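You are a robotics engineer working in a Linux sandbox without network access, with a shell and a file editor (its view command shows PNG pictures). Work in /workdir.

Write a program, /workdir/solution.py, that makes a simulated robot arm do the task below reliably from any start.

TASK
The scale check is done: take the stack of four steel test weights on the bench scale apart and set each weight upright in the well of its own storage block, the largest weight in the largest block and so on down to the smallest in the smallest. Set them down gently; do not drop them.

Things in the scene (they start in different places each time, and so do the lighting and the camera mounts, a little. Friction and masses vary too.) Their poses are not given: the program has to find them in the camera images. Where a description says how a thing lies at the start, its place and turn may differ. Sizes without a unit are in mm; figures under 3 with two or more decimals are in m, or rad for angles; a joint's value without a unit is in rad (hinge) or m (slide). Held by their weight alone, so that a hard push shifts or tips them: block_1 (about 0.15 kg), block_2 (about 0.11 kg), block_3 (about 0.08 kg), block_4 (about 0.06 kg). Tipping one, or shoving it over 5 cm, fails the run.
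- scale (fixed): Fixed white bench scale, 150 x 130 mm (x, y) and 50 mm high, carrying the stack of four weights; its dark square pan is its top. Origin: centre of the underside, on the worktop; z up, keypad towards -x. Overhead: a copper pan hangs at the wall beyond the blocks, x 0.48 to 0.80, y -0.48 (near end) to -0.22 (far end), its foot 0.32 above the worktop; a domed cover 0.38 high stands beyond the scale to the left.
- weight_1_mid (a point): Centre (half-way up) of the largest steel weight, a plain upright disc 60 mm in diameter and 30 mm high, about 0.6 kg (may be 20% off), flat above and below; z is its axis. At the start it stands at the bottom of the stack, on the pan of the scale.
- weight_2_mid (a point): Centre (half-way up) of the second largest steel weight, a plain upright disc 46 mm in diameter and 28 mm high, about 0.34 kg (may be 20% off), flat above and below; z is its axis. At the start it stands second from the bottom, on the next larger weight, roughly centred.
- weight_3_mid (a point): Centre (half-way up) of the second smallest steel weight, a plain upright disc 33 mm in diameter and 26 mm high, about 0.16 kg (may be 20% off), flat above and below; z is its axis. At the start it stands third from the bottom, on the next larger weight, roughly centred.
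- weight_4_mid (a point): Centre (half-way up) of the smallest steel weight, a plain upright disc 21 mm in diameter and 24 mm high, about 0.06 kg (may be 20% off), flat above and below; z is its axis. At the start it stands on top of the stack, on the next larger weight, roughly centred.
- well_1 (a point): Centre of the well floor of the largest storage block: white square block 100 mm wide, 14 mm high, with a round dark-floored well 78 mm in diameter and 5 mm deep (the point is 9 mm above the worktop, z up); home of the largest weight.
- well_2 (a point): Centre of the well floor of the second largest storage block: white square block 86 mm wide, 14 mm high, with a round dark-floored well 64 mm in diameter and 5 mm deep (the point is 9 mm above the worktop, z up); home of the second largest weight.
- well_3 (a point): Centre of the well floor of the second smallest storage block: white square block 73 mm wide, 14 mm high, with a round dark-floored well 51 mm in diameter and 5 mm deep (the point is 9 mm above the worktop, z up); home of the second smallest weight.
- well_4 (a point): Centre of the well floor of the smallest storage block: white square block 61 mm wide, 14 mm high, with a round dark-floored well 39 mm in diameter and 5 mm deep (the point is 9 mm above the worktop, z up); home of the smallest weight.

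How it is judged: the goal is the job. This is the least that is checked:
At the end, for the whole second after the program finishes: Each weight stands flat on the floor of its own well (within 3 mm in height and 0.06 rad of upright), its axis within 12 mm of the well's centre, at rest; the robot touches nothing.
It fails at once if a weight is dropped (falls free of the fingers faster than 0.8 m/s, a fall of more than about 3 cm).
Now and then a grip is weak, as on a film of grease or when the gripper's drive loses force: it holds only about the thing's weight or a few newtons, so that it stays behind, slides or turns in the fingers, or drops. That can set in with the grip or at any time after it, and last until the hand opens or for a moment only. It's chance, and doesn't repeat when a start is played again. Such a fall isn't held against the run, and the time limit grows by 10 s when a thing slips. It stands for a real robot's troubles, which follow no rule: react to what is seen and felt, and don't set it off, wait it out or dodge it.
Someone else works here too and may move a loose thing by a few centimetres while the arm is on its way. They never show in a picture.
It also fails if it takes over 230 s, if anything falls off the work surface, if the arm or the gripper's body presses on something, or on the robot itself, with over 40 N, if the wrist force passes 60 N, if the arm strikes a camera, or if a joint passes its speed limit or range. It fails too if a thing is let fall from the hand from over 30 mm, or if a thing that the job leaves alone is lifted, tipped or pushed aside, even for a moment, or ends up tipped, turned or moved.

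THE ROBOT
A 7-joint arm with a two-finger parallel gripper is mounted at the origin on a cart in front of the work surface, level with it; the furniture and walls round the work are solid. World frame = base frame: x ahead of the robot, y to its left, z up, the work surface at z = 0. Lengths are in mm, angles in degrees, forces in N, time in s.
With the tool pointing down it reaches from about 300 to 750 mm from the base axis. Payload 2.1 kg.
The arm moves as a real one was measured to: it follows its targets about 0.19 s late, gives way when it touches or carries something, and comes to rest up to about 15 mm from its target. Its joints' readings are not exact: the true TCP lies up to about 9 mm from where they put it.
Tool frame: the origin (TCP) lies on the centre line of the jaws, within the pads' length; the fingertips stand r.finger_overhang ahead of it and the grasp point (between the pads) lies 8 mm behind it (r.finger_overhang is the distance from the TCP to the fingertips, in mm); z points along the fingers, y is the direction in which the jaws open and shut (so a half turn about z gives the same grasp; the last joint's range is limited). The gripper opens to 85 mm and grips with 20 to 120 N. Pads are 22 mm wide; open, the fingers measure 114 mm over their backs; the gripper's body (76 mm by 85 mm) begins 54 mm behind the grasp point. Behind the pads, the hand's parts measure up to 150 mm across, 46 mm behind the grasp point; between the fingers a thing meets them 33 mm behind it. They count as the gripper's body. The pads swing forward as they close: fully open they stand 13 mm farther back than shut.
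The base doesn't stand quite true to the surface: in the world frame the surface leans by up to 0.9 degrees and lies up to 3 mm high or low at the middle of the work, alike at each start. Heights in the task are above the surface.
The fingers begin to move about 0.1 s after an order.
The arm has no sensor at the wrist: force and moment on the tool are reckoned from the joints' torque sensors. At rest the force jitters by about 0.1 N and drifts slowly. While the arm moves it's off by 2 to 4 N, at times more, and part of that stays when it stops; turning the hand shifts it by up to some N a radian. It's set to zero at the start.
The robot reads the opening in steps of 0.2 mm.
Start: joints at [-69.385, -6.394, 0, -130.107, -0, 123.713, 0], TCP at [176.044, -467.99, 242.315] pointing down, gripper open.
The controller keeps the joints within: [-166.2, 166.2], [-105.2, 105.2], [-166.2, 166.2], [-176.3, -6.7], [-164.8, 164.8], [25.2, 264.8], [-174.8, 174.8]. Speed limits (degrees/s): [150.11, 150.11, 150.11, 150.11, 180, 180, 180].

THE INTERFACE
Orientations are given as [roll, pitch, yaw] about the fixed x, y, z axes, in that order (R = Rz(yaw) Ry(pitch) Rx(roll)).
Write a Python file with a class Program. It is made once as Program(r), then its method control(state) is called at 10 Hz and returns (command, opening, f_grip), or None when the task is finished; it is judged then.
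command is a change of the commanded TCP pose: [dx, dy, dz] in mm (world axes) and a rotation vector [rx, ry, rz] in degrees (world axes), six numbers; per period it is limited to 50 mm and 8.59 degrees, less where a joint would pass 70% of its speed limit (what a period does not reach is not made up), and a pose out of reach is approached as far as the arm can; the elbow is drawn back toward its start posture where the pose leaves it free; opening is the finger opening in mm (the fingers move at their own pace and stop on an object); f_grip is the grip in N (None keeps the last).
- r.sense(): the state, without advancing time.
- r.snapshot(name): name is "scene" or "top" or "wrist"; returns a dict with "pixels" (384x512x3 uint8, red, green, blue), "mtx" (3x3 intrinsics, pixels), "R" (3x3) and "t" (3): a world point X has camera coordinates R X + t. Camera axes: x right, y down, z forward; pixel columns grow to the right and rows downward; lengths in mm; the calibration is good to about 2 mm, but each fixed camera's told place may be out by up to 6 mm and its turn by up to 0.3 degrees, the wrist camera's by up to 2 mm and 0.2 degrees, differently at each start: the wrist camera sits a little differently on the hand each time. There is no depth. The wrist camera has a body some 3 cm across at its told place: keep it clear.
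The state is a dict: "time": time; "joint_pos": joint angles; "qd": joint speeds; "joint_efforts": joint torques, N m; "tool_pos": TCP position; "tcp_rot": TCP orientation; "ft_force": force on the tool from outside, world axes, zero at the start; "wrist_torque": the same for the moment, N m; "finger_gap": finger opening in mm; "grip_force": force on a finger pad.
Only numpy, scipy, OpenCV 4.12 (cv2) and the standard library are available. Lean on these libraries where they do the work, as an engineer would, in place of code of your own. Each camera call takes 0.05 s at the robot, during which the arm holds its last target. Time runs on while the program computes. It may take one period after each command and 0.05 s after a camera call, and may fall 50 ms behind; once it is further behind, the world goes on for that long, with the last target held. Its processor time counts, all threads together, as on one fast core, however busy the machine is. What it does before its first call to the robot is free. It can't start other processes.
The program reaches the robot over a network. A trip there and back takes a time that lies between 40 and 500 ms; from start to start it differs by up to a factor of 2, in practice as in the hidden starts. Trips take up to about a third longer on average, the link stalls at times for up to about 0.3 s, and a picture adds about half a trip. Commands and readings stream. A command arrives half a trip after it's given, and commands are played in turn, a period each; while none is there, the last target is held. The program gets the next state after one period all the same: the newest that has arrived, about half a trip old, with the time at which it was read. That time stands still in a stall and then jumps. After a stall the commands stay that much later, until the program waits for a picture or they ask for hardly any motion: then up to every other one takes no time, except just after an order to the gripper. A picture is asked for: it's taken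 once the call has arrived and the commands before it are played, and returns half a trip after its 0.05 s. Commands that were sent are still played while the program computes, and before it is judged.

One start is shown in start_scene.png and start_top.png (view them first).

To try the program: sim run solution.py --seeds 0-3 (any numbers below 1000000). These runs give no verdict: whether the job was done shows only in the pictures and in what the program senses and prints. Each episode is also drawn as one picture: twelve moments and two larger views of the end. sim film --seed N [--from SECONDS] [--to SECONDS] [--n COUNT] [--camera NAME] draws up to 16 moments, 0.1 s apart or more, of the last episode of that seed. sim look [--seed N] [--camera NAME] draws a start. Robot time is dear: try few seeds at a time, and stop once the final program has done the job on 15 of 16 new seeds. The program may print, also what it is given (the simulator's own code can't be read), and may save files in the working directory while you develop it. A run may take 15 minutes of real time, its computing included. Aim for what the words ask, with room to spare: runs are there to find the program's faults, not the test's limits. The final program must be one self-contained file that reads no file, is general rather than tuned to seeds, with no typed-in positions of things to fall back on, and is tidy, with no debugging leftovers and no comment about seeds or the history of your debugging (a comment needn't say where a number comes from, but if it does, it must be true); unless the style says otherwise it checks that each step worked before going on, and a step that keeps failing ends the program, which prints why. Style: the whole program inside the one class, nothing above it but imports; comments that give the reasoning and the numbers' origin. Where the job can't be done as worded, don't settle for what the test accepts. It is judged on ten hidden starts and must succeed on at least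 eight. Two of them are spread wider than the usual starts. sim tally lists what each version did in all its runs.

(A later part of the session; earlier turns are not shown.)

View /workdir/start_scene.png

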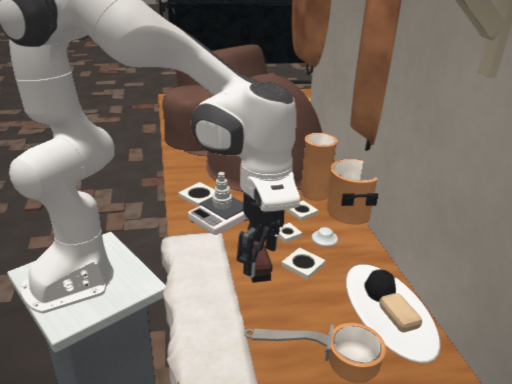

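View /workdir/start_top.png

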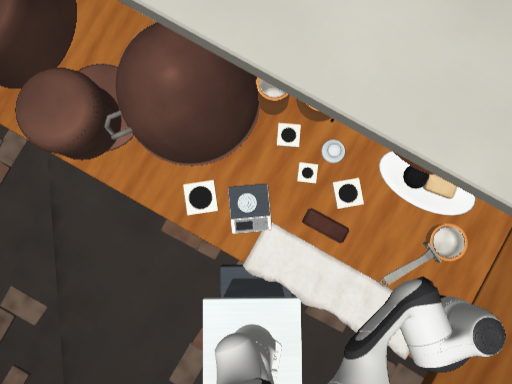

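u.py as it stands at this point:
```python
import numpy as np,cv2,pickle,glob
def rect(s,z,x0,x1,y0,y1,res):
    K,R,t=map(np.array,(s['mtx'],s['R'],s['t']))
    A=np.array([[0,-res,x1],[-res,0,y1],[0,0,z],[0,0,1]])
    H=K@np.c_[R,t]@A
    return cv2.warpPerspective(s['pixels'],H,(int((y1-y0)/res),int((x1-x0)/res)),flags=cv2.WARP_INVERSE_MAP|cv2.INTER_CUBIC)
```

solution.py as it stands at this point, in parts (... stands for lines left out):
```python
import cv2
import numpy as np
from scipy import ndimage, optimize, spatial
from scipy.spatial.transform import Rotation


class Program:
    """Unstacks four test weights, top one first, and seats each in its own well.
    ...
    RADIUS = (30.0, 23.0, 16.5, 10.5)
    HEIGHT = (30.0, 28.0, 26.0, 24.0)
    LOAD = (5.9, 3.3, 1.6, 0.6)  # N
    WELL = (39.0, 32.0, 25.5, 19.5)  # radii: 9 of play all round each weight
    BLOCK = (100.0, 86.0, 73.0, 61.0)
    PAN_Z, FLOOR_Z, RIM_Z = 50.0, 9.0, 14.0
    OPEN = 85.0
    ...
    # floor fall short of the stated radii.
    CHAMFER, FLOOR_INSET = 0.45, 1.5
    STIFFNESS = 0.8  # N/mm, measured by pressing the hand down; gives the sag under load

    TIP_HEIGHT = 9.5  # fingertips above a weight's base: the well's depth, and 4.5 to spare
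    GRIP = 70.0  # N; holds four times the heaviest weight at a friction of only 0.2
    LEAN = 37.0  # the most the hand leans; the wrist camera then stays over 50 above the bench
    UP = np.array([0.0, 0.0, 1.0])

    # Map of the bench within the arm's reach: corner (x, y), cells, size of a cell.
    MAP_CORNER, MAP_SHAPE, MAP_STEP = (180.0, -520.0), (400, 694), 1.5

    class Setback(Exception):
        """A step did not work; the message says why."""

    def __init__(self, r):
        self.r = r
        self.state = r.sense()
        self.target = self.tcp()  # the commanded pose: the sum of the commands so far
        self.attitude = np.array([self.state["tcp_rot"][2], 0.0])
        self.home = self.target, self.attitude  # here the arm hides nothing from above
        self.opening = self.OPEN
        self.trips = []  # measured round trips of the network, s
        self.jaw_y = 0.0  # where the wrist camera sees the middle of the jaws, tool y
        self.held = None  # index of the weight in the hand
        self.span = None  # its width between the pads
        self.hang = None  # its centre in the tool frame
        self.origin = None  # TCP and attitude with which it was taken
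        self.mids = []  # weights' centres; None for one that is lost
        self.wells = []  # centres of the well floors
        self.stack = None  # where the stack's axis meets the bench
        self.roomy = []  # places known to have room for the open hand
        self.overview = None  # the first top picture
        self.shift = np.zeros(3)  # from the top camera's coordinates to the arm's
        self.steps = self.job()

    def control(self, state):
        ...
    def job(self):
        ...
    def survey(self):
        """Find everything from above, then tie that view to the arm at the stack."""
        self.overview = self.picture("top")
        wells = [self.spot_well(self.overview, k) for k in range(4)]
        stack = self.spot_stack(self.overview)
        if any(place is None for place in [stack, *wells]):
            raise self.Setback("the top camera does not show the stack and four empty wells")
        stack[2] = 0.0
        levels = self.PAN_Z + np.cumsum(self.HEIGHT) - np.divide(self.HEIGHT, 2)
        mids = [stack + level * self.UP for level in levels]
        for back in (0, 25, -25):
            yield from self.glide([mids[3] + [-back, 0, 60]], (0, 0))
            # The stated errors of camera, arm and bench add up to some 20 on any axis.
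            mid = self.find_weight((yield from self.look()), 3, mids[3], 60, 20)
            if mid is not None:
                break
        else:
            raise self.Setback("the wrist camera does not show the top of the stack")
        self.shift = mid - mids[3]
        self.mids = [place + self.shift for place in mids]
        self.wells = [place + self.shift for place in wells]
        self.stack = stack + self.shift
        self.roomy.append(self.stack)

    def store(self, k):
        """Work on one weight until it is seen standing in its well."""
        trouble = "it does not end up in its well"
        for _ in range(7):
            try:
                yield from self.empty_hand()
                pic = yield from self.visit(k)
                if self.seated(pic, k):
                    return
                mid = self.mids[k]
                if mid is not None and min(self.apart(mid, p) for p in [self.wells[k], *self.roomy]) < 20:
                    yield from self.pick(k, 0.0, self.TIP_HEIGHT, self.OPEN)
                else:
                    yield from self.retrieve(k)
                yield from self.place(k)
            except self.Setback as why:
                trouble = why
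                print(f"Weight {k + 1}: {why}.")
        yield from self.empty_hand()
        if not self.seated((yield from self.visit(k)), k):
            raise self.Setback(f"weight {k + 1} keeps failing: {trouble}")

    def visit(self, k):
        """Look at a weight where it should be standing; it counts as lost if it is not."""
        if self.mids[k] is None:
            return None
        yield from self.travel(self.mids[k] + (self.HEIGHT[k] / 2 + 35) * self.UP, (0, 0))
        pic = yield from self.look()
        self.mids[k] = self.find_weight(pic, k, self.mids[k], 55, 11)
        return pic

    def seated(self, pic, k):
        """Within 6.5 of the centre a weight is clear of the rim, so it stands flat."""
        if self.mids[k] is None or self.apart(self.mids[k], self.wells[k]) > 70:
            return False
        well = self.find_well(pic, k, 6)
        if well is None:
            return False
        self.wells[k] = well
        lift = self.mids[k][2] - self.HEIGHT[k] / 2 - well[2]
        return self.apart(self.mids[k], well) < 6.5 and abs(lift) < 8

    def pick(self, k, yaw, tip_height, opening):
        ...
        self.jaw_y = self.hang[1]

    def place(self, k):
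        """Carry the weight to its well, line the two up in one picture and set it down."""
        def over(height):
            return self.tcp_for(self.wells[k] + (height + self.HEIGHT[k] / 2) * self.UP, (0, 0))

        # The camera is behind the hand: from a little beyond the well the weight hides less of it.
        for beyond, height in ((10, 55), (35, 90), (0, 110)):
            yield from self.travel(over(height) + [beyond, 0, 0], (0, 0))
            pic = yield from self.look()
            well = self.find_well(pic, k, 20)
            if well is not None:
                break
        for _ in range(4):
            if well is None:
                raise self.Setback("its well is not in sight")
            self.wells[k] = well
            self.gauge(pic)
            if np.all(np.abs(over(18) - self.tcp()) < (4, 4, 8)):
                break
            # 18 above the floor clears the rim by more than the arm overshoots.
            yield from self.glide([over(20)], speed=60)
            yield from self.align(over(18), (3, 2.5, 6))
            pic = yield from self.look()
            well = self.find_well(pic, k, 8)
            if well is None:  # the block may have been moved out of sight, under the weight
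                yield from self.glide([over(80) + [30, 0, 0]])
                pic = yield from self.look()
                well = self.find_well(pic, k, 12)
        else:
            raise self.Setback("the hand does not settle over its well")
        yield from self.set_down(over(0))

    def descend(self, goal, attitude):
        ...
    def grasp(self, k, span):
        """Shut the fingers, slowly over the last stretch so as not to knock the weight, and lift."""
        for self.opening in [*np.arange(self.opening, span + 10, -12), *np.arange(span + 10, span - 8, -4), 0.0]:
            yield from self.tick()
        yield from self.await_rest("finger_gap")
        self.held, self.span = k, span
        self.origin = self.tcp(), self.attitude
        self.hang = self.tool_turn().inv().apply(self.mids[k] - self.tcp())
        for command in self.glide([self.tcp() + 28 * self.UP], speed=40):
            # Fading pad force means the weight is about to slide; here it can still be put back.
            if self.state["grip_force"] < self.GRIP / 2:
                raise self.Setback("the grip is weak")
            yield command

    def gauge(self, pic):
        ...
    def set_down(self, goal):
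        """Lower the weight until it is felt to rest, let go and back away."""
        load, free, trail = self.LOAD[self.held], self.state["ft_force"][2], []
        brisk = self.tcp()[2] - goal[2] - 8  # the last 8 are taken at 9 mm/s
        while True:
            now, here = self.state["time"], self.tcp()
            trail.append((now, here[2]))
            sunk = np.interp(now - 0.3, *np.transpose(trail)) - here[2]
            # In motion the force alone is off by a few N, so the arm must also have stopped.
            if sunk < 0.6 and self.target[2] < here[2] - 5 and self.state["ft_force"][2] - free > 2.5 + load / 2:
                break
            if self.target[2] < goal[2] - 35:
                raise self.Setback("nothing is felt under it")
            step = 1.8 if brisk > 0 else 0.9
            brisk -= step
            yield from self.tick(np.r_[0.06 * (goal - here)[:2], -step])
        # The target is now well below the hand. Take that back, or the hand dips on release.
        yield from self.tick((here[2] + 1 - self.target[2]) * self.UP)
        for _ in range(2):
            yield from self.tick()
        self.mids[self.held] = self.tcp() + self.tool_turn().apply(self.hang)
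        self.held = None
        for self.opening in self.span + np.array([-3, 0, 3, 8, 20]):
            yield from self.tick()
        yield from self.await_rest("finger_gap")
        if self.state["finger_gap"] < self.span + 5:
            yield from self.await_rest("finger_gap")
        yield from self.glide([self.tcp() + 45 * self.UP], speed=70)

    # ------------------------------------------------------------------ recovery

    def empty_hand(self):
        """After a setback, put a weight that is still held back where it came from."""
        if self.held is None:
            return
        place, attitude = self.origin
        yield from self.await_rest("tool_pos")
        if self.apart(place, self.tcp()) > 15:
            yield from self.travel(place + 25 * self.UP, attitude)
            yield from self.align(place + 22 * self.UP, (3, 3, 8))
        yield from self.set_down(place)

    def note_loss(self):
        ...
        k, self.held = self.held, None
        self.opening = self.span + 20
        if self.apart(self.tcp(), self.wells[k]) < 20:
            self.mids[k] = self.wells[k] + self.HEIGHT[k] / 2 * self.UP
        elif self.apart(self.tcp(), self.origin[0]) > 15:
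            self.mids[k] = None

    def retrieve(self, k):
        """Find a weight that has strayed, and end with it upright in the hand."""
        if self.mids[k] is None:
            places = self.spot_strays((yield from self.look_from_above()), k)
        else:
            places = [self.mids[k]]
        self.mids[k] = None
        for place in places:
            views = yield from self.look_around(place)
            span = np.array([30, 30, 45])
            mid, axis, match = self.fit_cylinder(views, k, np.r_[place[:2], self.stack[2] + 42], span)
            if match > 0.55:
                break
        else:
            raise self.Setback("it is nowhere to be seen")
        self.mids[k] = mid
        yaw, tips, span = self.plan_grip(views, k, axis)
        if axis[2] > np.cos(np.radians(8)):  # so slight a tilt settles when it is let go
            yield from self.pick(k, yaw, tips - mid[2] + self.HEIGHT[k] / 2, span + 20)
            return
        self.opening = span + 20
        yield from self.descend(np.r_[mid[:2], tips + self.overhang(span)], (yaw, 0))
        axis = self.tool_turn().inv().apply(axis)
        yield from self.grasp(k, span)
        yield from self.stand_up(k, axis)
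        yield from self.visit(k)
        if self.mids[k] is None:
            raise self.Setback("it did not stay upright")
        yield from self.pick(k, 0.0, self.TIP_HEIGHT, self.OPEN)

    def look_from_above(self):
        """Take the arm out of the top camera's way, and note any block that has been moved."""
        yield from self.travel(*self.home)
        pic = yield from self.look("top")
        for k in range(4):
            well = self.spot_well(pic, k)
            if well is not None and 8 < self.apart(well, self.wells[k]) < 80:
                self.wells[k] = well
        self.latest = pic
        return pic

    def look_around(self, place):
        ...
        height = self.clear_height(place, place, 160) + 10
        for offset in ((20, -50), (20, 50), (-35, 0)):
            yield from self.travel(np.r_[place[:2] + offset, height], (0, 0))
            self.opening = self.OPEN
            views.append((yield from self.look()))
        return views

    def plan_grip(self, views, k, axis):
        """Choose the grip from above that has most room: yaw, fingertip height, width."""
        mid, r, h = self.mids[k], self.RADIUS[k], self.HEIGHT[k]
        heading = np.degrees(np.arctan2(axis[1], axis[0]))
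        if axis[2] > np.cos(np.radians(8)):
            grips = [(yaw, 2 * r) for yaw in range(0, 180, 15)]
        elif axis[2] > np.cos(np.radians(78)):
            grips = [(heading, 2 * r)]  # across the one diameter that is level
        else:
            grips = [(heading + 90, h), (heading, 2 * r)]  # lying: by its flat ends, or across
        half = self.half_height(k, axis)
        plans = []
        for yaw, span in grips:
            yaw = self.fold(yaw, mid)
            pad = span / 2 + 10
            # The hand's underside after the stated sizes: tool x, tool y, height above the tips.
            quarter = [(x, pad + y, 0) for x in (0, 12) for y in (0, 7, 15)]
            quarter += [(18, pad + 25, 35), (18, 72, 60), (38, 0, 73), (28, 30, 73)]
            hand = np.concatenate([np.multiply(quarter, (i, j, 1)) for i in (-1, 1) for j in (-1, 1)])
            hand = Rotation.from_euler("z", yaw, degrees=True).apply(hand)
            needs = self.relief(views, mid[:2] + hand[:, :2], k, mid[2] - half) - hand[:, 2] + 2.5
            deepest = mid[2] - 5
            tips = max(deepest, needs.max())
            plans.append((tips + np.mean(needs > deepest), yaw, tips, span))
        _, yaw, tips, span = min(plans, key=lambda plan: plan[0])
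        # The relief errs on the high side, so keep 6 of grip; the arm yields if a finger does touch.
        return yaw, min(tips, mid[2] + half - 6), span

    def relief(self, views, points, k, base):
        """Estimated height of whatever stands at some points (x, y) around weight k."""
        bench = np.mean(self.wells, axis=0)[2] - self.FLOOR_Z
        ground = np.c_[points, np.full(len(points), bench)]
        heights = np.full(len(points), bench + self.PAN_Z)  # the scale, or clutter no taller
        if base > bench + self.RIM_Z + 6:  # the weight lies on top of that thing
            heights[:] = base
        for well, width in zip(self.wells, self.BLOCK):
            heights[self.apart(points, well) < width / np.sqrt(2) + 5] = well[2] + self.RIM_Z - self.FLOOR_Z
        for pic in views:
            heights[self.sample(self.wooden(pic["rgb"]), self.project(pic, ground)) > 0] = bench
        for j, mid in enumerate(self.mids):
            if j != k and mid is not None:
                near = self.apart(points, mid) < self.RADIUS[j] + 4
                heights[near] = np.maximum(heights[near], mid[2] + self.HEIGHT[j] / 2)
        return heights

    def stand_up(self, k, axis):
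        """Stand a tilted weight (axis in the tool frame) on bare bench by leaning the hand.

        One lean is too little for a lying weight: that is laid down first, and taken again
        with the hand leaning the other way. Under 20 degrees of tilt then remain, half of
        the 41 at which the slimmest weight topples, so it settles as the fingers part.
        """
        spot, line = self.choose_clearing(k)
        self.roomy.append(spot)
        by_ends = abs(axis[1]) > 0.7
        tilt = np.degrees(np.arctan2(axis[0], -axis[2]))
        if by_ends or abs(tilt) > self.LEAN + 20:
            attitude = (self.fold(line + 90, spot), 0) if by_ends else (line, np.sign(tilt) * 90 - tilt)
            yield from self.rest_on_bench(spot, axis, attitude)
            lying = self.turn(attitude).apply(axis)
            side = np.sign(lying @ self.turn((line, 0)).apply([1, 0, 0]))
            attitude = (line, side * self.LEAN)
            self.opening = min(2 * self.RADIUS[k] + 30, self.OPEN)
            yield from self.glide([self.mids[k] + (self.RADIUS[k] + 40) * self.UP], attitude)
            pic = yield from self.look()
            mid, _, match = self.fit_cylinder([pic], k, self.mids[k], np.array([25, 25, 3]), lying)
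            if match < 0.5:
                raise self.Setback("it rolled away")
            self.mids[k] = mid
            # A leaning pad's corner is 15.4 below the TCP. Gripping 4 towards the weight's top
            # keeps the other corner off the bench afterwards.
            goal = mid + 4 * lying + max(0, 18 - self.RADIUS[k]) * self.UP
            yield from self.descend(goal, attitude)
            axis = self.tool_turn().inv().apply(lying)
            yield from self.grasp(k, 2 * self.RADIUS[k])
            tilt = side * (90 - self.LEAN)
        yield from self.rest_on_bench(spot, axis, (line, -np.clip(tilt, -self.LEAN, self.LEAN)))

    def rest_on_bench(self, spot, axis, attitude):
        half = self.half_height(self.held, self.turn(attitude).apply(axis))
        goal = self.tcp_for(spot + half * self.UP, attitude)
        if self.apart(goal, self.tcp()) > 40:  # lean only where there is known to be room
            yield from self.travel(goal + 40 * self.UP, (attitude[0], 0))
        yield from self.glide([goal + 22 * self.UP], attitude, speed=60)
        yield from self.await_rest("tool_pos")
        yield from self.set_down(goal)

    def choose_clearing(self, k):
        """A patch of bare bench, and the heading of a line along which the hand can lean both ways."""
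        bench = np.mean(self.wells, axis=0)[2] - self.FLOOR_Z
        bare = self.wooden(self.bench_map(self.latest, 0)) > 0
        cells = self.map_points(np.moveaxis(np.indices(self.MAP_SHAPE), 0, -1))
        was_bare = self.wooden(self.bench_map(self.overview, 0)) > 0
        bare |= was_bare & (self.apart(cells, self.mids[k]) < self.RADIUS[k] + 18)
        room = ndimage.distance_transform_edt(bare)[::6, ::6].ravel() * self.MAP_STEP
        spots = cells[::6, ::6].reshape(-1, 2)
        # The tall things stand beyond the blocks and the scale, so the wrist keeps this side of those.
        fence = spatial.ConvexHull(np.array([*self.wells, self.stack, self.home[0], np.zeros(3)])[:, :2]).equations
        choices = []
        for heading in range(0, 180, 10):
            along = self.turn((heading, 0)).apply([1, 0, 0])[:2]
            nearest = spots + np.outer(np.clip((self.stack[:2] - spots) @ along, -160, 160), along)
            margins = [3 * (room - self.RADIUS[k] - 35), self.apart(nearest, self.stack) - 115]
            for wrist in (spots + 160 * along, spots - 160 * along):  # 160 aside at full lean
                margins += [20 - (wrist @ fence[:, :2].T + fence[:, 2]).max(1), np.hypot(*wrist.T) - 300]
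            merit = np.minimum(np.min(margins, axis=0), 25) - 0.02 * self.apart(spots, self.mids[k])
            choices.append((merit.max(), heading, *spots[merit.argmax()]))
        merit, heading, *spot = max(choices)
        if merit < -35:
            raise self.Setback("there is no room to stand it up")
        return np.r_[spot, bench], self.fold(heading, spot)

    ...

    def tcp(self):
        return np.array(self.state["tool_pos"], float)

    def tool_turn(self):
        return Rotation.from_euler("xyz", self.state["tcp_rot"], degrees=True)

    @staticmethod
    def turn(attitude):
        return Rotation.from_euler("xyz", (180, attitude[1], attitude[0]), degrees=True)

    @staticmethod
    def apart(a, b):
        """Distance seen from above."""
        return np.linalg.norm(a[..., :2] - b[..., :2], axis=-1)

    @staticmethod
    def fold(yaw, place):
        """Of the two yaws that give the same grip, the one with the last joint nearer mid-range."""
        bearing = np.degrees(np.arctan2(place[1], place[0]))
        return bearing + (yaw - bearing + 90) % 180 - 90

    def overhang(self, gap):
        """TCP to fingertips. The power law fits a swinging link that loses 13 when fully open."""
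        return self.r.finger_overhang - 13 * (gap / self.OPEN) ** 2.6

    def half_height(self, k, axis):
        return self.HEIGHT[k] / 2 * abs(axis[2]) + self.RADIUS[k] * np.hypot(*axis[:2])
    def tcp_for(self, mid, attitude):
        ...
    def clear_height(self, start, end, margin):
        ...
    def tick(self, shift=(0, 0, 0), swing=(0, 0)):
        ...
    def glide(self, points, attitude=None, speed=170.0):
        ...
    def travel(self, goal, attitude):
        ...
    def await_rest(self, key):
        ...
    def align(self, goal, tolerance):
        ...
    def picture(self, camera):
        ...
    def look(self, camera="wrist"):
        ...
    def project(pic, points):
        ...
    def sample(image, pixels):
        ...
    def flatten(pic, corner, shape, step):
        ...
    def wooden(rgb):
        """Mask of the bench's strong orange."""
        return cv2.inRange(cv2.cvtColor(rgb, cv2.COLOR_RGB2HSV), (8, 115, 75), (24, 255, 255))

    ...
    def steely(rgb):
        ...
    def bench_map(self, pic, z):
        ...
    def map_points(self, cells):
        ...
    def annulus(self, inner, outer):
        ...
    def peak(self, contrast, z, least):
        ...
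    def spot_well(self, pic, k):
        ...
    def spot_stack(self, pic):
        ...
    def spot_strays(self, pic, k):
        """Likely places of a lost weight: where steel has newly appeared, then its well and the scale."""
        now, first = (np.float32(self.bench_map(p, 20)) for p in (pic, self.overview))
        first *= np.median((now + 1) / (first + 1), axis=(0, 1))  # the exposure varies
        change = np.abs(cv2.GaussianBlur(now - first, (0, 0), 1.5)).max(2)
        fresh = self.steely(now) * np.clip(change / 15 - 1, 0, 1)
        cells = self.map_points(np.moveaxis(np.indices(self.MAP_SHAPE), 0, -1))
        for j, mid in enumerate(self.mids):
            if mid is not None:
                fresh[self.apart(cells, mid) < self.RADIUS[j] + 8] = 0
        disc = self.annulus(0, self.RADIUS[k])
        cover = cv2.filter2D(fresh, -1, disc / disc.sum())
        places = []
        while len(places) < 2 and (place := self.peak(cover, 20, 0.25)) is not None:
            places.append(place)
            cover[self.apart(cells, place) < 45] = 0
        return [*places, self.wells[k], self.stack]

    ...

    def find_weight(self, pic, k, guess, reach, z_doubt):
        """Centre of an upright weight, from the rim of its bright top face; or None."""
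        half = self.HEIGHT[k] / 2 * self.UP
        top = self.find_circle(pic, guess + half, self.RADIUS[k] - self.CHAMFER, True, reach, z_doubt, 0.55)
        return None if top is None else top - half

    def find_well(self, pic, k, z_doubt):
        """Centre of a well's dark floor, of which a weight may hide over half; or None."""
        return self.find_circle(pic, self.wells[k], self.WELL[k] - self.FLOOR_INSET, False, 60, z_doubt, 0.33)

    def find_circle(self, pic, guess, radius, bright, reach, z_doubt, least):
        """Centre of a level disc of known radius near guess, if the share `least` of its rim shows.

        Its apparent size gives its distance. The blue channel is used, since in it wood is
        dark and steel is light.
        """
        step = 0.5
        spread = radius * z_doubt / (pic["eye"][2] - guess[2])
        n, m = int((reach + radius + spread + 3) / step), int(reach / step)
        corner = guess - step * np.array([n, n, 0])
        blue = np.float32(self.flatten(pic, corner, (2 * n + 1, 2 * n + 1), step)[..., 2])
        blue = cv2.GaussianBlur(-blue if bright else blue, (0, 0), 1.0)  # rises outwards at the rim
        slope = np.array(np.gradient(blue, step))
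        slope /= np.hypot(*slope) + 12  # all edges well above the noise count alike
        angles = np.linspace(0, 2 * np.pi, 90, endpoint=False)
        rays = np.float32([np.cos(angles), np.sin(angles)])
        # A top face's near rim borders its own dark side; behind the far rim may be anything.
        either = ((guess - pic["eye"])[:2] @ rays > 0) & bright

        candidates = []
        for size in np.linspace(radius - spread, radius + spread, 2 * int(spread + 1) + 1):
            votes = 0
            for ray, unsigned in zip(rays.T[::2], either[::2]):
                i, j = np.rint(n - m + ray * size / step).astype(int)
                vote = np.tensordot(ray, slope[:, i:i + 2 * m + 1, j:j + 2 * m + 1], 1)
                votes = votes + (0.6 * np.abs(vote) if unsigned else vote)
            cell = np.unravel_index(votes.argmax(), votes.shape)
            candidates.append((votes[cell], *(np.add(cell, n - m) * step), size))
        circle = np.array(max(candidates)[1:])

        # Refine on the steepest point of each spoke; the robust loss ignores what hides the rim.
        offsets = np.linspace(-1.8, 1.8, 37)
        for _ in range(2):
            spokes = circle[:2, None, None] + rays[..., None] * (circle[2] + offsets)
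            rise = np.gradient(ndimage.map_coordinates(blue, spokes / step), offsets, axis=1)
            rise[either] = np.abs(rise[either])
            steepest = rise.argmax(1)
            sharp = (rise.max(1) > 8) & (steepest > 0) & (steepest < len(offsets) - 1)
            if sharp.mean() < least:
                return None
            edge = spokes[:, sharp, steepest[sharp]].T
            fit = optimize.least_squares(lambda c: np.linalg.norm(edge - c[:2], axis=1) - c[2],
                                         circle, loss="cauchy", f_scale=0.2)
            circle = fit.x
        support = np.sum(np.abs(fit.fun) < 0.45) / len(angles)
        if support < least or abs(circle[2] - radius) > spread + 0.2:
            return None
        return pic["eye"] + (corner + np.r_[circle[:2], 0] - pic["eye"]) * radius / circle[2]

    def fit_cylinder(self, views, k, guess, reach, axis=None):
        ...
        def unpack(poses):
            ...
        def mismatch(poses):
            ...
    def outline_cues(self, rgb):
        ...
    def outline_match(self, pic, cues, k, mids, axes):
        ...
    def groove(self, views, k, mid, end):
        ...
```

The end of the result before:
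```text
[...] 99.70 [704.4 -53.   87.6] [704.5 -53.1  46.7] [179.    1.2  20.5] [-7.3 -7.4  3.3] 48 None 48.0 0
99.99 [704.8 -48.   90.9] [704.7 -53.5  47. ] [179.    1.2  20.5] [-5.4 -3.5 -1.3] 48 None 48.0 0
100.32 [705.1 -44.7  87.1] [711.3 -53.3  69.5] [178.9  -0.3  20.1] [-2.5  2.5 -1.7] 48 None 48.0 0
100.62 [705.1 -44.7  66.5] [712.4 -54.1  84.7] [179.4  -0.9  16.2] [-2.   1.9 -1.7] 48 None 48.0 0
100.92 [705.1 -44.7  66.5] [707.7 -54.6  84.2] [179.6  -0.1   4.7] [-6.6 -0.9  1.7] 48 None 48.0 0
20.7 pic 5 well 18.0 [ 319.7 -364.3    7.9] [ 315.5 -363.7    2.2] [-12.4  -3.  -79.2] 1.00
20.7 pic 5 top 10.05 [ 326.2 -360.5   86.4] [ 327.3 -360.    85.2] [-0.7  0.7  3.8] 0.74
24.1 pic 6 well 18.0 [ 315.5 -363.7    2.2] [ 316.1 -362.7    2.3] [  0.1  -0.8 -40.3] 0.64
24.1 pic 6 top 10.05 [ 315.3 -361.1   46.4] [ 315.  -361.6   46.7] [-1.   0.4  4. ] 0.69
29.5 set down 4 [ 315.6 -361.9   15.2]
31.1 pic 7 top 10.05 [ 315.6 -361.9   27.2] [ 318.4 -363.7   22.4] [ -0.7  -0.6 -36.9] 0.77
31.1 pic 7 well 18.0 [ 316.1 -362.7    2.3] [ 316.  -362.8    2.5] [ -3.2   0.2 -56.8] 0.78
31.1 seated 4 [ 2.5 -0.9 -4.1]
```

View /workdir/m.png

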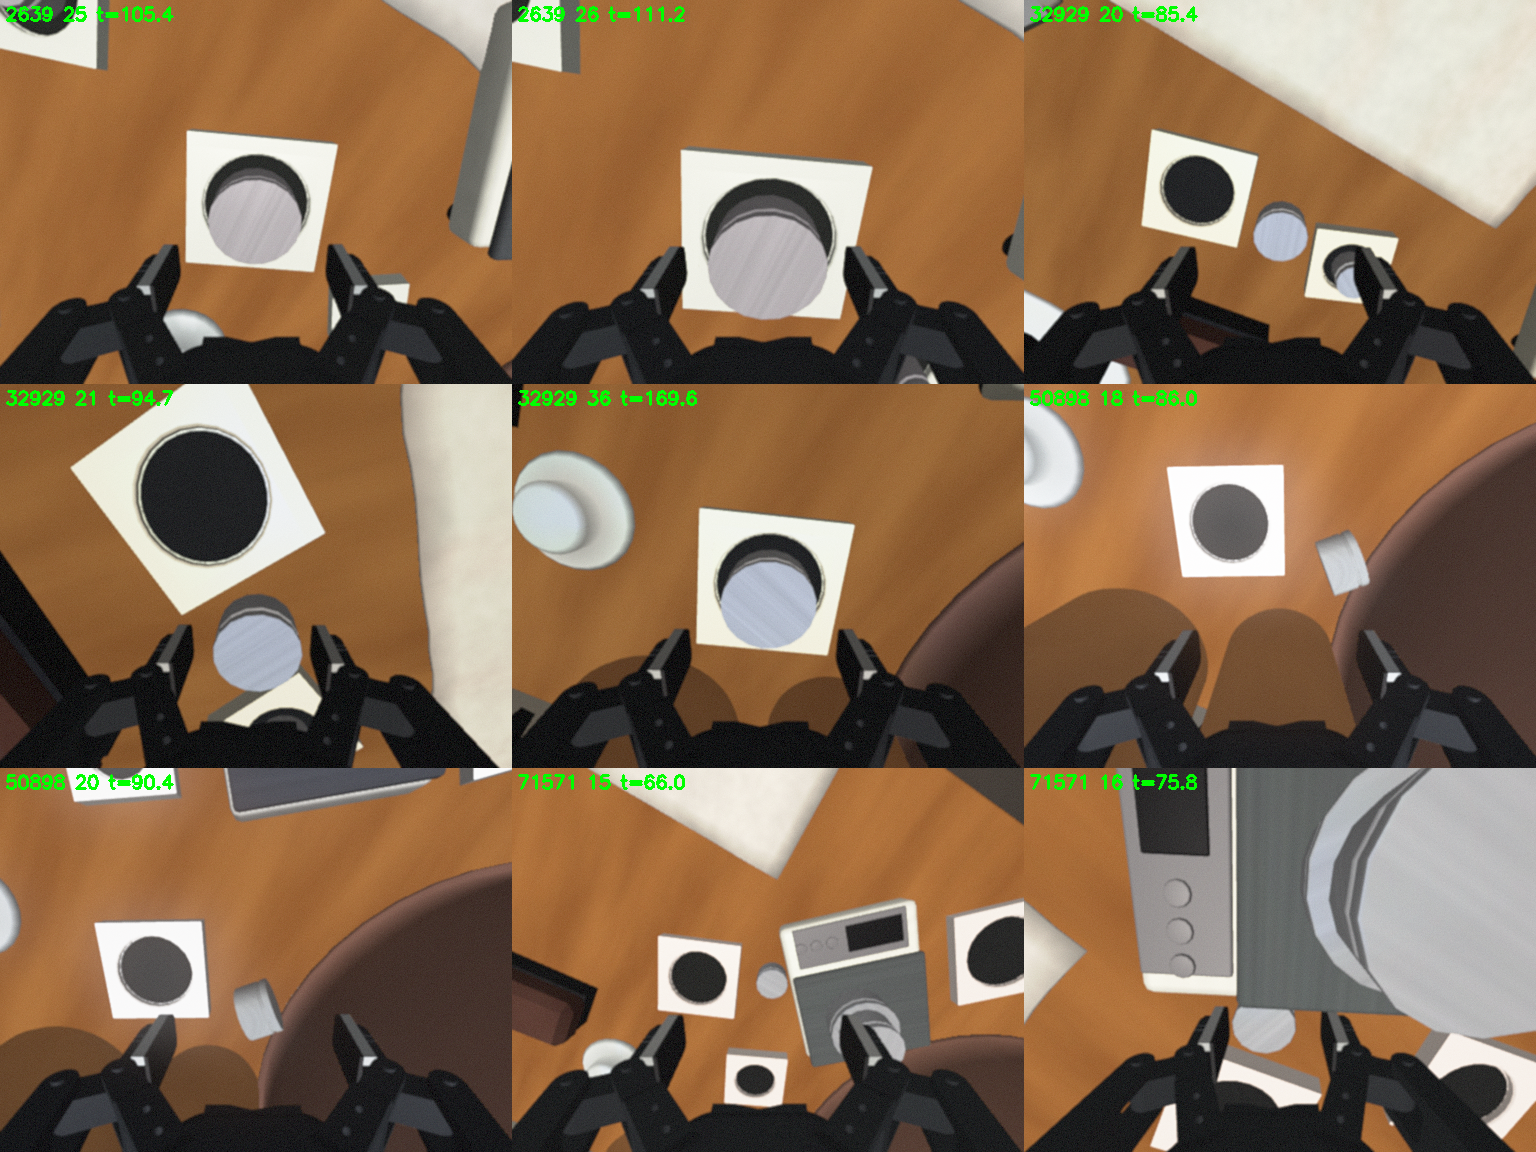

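```bash
cd /workdir; cat > ed.py <<'E'
s=open('solution.py').read()
def rep(a,b):
    global s
    assert s.count(a)==1,(s.count(a),a); s=s.replace(a,b)
def sect(a,b,new):
    global s
    i=s.index(a); j=s.index(b,i); s=s[:i]+new+s[j:]
def save(): open('solution.py','w').write(s)
E
python3 - <<'E'
exec(open('ed.py').read())
rep('''        self.roomy = []  # places known to have room for the open hand
        self.overview = None  # the first top picture
''','''        self.grips = []  # how to take an upright weight at a place: (place, yaw, tip height, opening)
        self.blocked = []  # grips that did not fit: (place, attitude)
        self.overview = self.latest = None  # the first and the newest top picture
''')
rep("        self.roomy.append(self.stack)\n","        self.grips.append(self.plain_grip(self.stack))\n")
rep("        self.roomy.append(spot)\n","        self.grips.append(self.plain_grip(spot))\n")
sect("    def store(self, k):","    def visit(",'''    def store(self, k):
        """Work on one weight until it is seen standing in its well."""
        trouble = "it does not end up in its well"
        for tries_left in range(8, -1, -1):
            try:
                yield from self.put_back()
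                if self.seated((yield from self.visit(k)), k):
                    return
                if not tries_left or self.state["time"] > 215:  # a move takes at least 15 s more
                    break
                grip = self.known_grip(k)
                if grip is None:
                    yield from self.retrieve(k)
                    grip = self.grips[-1]
                yield from self.pick(k, *grip[1:])
                yield from self.place(k)
            except self.Setback as why:
                trouble = why
                print(f"Weight {k + 1}: {why}.")
        raise self.Setback(f"weight {k + 1} keeps failing: {trouble}")

    def plain_grip(self, place):
        return place, 0.0, self.TIP_HEIGHT, self.OPEN

    def known_grip(self, k):
        """The grip for a weight that stands where the hand is known to have room; or None."""
        if self.mids[k] is not None:
            for grip in [self.plain_grip(self.wells[k]), *self.grips]:
                if self.apart(self.mids[k], grip[0]) < 20:
                    return grip
        return None

''')
rep("well = self.find_well(pic, k, 6)","well = self.find_well(pic, k, 8)")
rep("abs(lift) < 8","abs(lift) < 10")
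rep('''            pic = yield from self.look()
            well = self.find_well(pic, k, 20)
''','''            well = yield from sight(20)
''')
rep('''            self.gauge(pic)
            if np.all''','''            if np.all''')
rep('''            pic = yield from self.look()
            well = self.find_well(pic, k, 8)
            if well is None:  #''','''            well = yield from sight(8)
            if well is None:  #''')
rep('''                pic = yield from self.look()
                well = self.find_well(pic, k, 12)
''','''                well = yield from sight(12)
''')
rep('''        # The camera is behind the hand''','''        def sight(z_doubt):
            pic = yield from self.look()
            self.gauge(pic)
            return self.find_well(pic, k, z_doubt)

        # The camera is behind the hand''')
rep("self.GRIP / 2:","0.75 * self.GRIP:")
sect("        # The target is now well below","        yield from self.await_rest(\"finger_gap\")\n        if self.state",'''        yield from self.let_go(self.tcp() + self.tool_turn().apply(self.hang))

    def let_go(self, mid):
        """Release the weight, which rests with its centre at mid, and back away."""
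        # Bring the target level with the hand first, or the hand jumps on release.
        yield from self.tick((self.tcp()[2] + 1 - self.target[2]) * self.UP)
        for _ in range(3):
            yield from self.tick()
        self.mids[self.held], self.held = mid, None
        for self.opening in self.span + np.array([0, 3, 8, 20]):
            yield from self.tick()
''')
rep("until it is felt to rest, let go and back away.","until it is felt to rest, and let go.")
rep("def empty_hand","def put_back")
rep('''        yield from self.set_down(place)
''','''        # By position, not by feel: a weak grip would slide down the weight unfelt.
        if self.tcp()[2] > place[2] + 2:
            yield from self.glide([place + 2 * self.UP], speed=30)
            yield from self.align(place, (5, 5, 2.5))
        yield from self.let_go(self.mids[self.held])
''')
sect("    def retrieve(self, k):","    def look_from_above",'''    def retrieve(self, k):
        """Find a weight that has strayed, stand it up if need be, and add a grip for it."""
        if self.mids[k] is None:
            places = self.spot_strays((yield from self.look_from_above()), k)
        else:
            places = [self.mids[k]]
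        self.mids[k] = None
        for place in places:
            views = yield from self.look_around(place)
            # Its centre may be anywhere from just over the bench to just over the scale's pan.
            mid, axis, match = self.fit_cylinder(views, k, np.r_[place[:2], self.stack[2] + 42], (30, 30, 45))
            if match > self.MATCH:
                break
        else:
            raise self.Setback("it is nowhere to be seen")
        self.mids[k] = mid
        attitude, z, span = self.plan_grip(views, k, axis)
        if axis[2] > self.NEARLY_UP and attitude[1] == 0:
            tip_height = z - self.overhang(span) - (mid[2] - self.HEIGHT[k] / 2)
            self.grips.append((mid, attitude[0], tip_height, span + 20))
            return
        self.opening = span + 20
        self.blocked.append((mid, attitude))
        yield from self.descend(np.r_[mid[:2], z], attitude)
        self.blocked.pop()
        axis = self.tool_turn().inv().apply(axis)
        yield from self.grasp(k, span)
        yield from self.stand_up(k, axis)
        yield from self.visit(k)
        if self.mids[k] is None:
            raise self.Setback("it did not stay upright")

''')
rep('''    UP = np.array([0.0, 0.0, 1.0])
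''','''    NEARLY_UP = np.cos(np.radians(8))  # so slight a tilt settles by itself on release
    MATCH = 0.55  # least match of a fitted outline; true ones measure about 0.8
    UP = np.array([0.0, 0.0, 1.0])

    # Outer points of the hand after the stated sizes, in the tool frame: knuckles, body, camera.
    HAND = np.array([(i * x, j * y, z) for x, y, z in ((18, 72, -50), (38, 0, -62), (28, 32, -62))
                     for i in (-1, 1) for j in (-1, 1)]
                    + [(x, y, -108) for x in (-100, -81, -62) for y in (-19, 0, 19)])
''')
sect("    def plan_grip(","    def stand_up",'''    def plan_grip(self, views, k, axis):
        """Choose the grip that has most room: attitude, height of the TCP, width between the pads."""
        mid, r, h = self.mids[k], self.RADIUS[k], self.HEIGHT[k]
        heading = np.degrees(np.arctan2(axis[1], axis[0]))
        if axis[2] > self.NEARLY_UP:
            jaws = [(yaw, 2 * r) for yaw in range(0, 360, 15)]
        else:
            jaws = [(heading, 2 * r), (heading + 180, 2 * r)]  # across the one diameter that is level
            if axis[2] < 0.2:
                jaws += [(heading + 90, h), (heading - 90, h)]  # lying: also by its flat ends
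        half = self.half_height(k, axis)
        plans = []
        for (yaw, span), lean in itertools.product(jaws, (0, -20, 20)):
            attitude = (self.fold(yaw, mid, 360), lean)
            if abs(attitude[0] - self.bearing(mid)) > 140:  # the last joint ends at 175
                continue
            tip, pad = self.overhang(span), span / 2 + 10
            finger = [(x, pad + y, tip) for x in (-12, 0, 12) for y in (0, 7, 15)]
            finger += [(x, pad + 25, tip - 35) for x in (-18, 18)]
            sight_line = [(-r - 12, 0, -25)]
            parts = self.turn(attitude).apply(np.vstack([finger, np.multiply(finger, (1, -1, 1)), self.HAND, sight_line]))
            needs = self.relief(views, mid[:2] + parts[:, :2], k, mid[2] - half) - parts[:, 2] + 2.5
            deepest = mid[2] - 5 + tip
            z = max(deepest, needs[:-1].max())
            failed = any(self.apart(mid, p) < 10 and np.allclose(attitude, a, atol=10) for p, a in self.blocked)
            # Depth counts most; then an upright hand, a clear view for the camera, and little turning.
            cost = z + 100 * failed + 5 * (lean != 0) + 2 * (needs[-1] > deepest) + 0.01 * abs(attitude[0])
            # The relief errs on the high side, so keep 6 of grip; the arm yields if a finger does touch.
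            plans.append((cost, attitude, min(z, mid[2] + half - 6 + tip), span))
        return min(plans)[1:]

    def relief(self, views, points, k, base):
        """Estimated height of whatever stands at some points (x, y) around weight k."""
        bench = self.bench_z()
        heights = np.full(len(points), bench + self.PAN_Z)  # the scale, or clutter no taller
        if base > bench + self.RIM_Z + 6:  # the weight lies on top of that thing
            heights[:] = base
        # Beyond the blocks and the scale, whatever is not bench may be a pot or the cover.
        heights[(self.outside(points) > 30) & (self.apart(points, self.stack) > 90)] = bench + 150
        for well, width in zip(self.wells, self.BLOCK):
            heights[self.apart(points, well) < width / np.sqrt(2) + 5] = well[2] + self.RIM_Z - self.FLOOR_Z
        ground = np.c_[points, np.full(len(points), bench)]
        for pic in views:
            heights[self.sample(self.wooden(pic["rgb"]), self.project(pic, ground)) > 0] = min(bench, base + 1)
        for j, mid in enumerate(self.mids):
            if j != k and mid is not None:
                near = self.apart(points, mid) < self.RADIUS[j] + 4
                heights[near] = np.maximum(heights[near], mid[2] + self.HEIGHT[j] / 2)
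        return heights

''')
rep('''        if self.apart(goal, self.tcp()) > 40:  # lean only where there is known to be room
''','''        if self.apart(goal, self.tcp()) > 40 or abs(attitude[0] - self.attitude[0]) > 1:
            # Arrive upright: only at the spot is there known to be room to lean.
''')
rep('''        bench = np.mean(self.wells, axis=0)[2] - self.FLOOR_Z
        bare =''','''        bare =''')
sect("        # The tall things stand beyond","        choices = []","")
rep("20 - (wrist @ fence[:, :2].T + fence[:, 2]).max(1)","20 - self.outside(wrist)")
rep("np.r_[spot, bench]","np.r_[spot, self.bench_z()]")
sect("    @staticmethod\n    def fold","    def overhang",'''    @staticmethod
    def bearing(place):
        return np.degrees(np.arctan2(place[1], place[0]))

    def fold(self, yaw, place, period=180):
        """Of the yaws a period apart, the one with the last joint nearest mid-range at a place."""
        return self.bearing(place) + (yaw - self.bearing(place) + period / 2) % period - period / 2

    def bench_z(self):
        return np.mean(self.wells, axis=0)[2] - self.FLOOR_Z

    def outside(self, points):
        """How far points lie outside the area between robot, blocks and stack, where nothing tall stands."""
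        sides = spatial.ConvexHull(np.array([*self.wells, self.stack, self.home[0], np.zeros(3)])[:, :2]).equations
        return (points @ sides[:, :2].T + sides[:, 2]).max(1)

''')
rep("import cv2\n","import itertools\n\nimport cv2\n")
sect('''        """Mask of the bench's''',"    @staticmethod\n    def steely",'''        """Mask of the bench's strong orange; the pots' sides have the same hue but are darker."""
        hsv = cv2.cvtColor(cv2.blur(rgb, (3, 3)), cv2.COLOR_RGB2HSV)
        orange = cv2.inRange(hsv, (8, 105, 75), (24, 255, 255)) > 0
        return np.uint8(orange & (hsv[..., 2] > 0.75 * np.median(hsv[orange, 2])))

''')
rep('''        disc = self.annulus(0, self.RADIUS[k])
''','''        fresh[self.apart(cells, self.home[0]) < 110] = 0  # the arm itself
        disc = self.annulus(0, self.RADIUS[k])
''')
sect("    def find_well(",'''        """Centre of a level disc''','''    def find_well(self, pic, k, z_doubt):
        """Centre of a well's dark floor, of which its weight may hide over half; or None."""
        mid = self.mids[k] if self.held is None else self.tcp() + self.tool_turn().apply(self.hang)
        cover = [(mid + part * self.HEIGHT[k] * self.UP, self.RADIUS[k] + 1.5) for part in (-0.5, 0, 0.5)]
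        radius = self.WELL[k] - self.FLOOR_INSET
        return self.find_circle(pic, self.wells[k], radius, False, 60, z_doubt, 0.33, cover)

    def find_circle(self, pic, guess, radius, bright, reach, z_doubt, least, cover=()):
''')
rep('''        dark and steel is light.
''','''        dark and steel is light. Edges behind the level discs in cover (centre, radius) are ignored.
''')
rep('''        slope /= np.hypot(*slope) + 12  # all edges well above the noise count alike
''','''        visible = np.ones_like(blue)
        for centre, size in cover:
            zoom = (pic["eye"][2] - guess[2]) / (pic["eye"][2] - centre[2])
            row, column, _ = (pic["eye"] + (centre - pic["eye"]) * zoom - corner) / step
            cv2.circle(visible, (round(column), round(row)), round(size * zoom / step), 0, cv2.FILLED)
        slope *= visible / (np.hypot(*slope) + 12)  # all edges well above the noise count alike
''')
rep("2 * int(spread + 1) + 1","2 * int(1.5 * spread + 1) + 1")
rep('''        offsets = np.linspace(-1.8, 1.8, 37)
        for _ in range(2):
''','''        offsets = np.linspace(-1.0, 1.0, 21)
        for _ in range(3):
''')
rep('''            if sharp.mean() < least:''','''            sharp &= ndimage.map_coordinates(visible, spokes.mean(2) / step, order=0) > 0
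            if sharp.mean() < least:''')
save()
E
cat > t3.py <<'E'
from u import *
import re,sys,time
np.set_printoptions(precision=1,suppress=True)
exec(open('solution.py').read().replace("        support = np.sum","        self.dbg = support = np.sum"))
p=Program.__new__(Program); p.held=None
for tag in sys.argv[1:]:
  log,pics,ev=pickle.load(open('d/r%s.pkl'%tag,'rb'))
  for a,b in zip(ev,ev[1:]):
    A,B=a.split(),b.split()
    if A[1]=='pic'==B[1] and A[2]==B[2] and A[3]=='top' and B[3]=='well':
      pic=pics[int(A[2])][1]; k=Program.RADIUS.index(round(float(A[4])+.45,1)); g=lambda t:np.array(re.findall(r'\[(.*?)\]',t)[0].split(),float)
      p.mids={k:p.find_weight(pic,k,g(a)-[0,0,p.HEIGHT[k]/2],55,11)}; d=p.dbg; p.wells={k:g(b)}; t=time.process_time()
      w=p.find_well(pic,k,8); print(tag,A[2],k,None if w is None else p.mids[k]-w-[0,0,p.HEIGHT[k]/2],'%.2f %.2f %.2fs'%(d,p.dbg,time.process_time()-t))
a=[]
for t,i in (('50898',0),('50898',18),('50898',20),('32929',0),('32929',20),('71571',15)):
  im=pickle.load(open('d/r%s.pkl'%t,'rb'))[1][i][1]; im=im['rgb'] if i else cv2.resize(p.bench_map(im,0),(512,384)); o=im[...,::-1].copy(); o[p.wooden(im)>0,1]=255; a.append(o)
cv2.imwrite('m.png',np.vstack([np.hstack(a[:3]),np.hstack(a[3:])]))
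E
python3 t3.py 2639 32929 50898 71571
```

View /workdir/m.png

```text
2639 7 3 [-0.1 -0.2  0.4] 0.86 0.71 0.03s
2639 13 2 [ 0.4  0.6 -0.9] 0.87 0.68 0.02s
2639 19 1 [ 2.6 -0.1  0.1] 0.93 0.62 0.03s
2639 25 0 [ 1.4 -1.   0.7] 0.96 0.57 0.03s
2639 27 0 [ 3.2 -3.4  0.2] 0.84 0.58 0.03s
2639 28 3 [-0.  -0.3  0.1] 0.90 0.73 0.02s
2639 29 2 [ 0.6  0.5 -1.4] 0.86 0.68 0.02s
2639 30 1 [ 2.4 -0.2  0.4] 0.94 0.63 0.02s
32929 7 3 [ 1.2 -0.9  4.2] 0.57 0.73 0.02s
32929 13 2 [ 0.7 -0.1 -0. ] 0.92 0.67 0.02s
32929 22 1 [39.1 67.3 -7.7] 1.00 1.00 0.03s
32929 30 1 [-0.2  0.1  0.3] 0.90 0.60 0.03s
32929 36 0 [ 2.6 -0.6  0.7] 0.87 0.58 0.03s
32929 41 0 [ 1.7 -0.9  0.8] 0.86 0.57 0.04s
50898 7 3 [ 2.5 -0.9 -4.2] 0.81 0.74 0.02s
50898 13 2 [ 1.  -0.2 -2.7] 0.83 0.68 0.02s
71571 7 3 [ 1.8 -0.3 -1.5] 0.80 0.72 0.02s
71571 21 2 [ 1.4 -0.4 -0.9] 0.84 0.67 0.02s
71571 27 1 [ 2.5 -0.7 -0.4] 0.88 0.63 0.03s
71571 33 0 [2.2 0.1 0.7] 0.91 0.57 0.03s
71571 34 2 [ 1.1 -0.4 -0.5] 0.86 0.66 0.02s
71571 35 1 [ 2.4 -0.7 -0.2] 0.89 0.63 0.03s
71571 36 3 [ 2.  -0.4 -2.1] 0.87 0.73 0.02s
```

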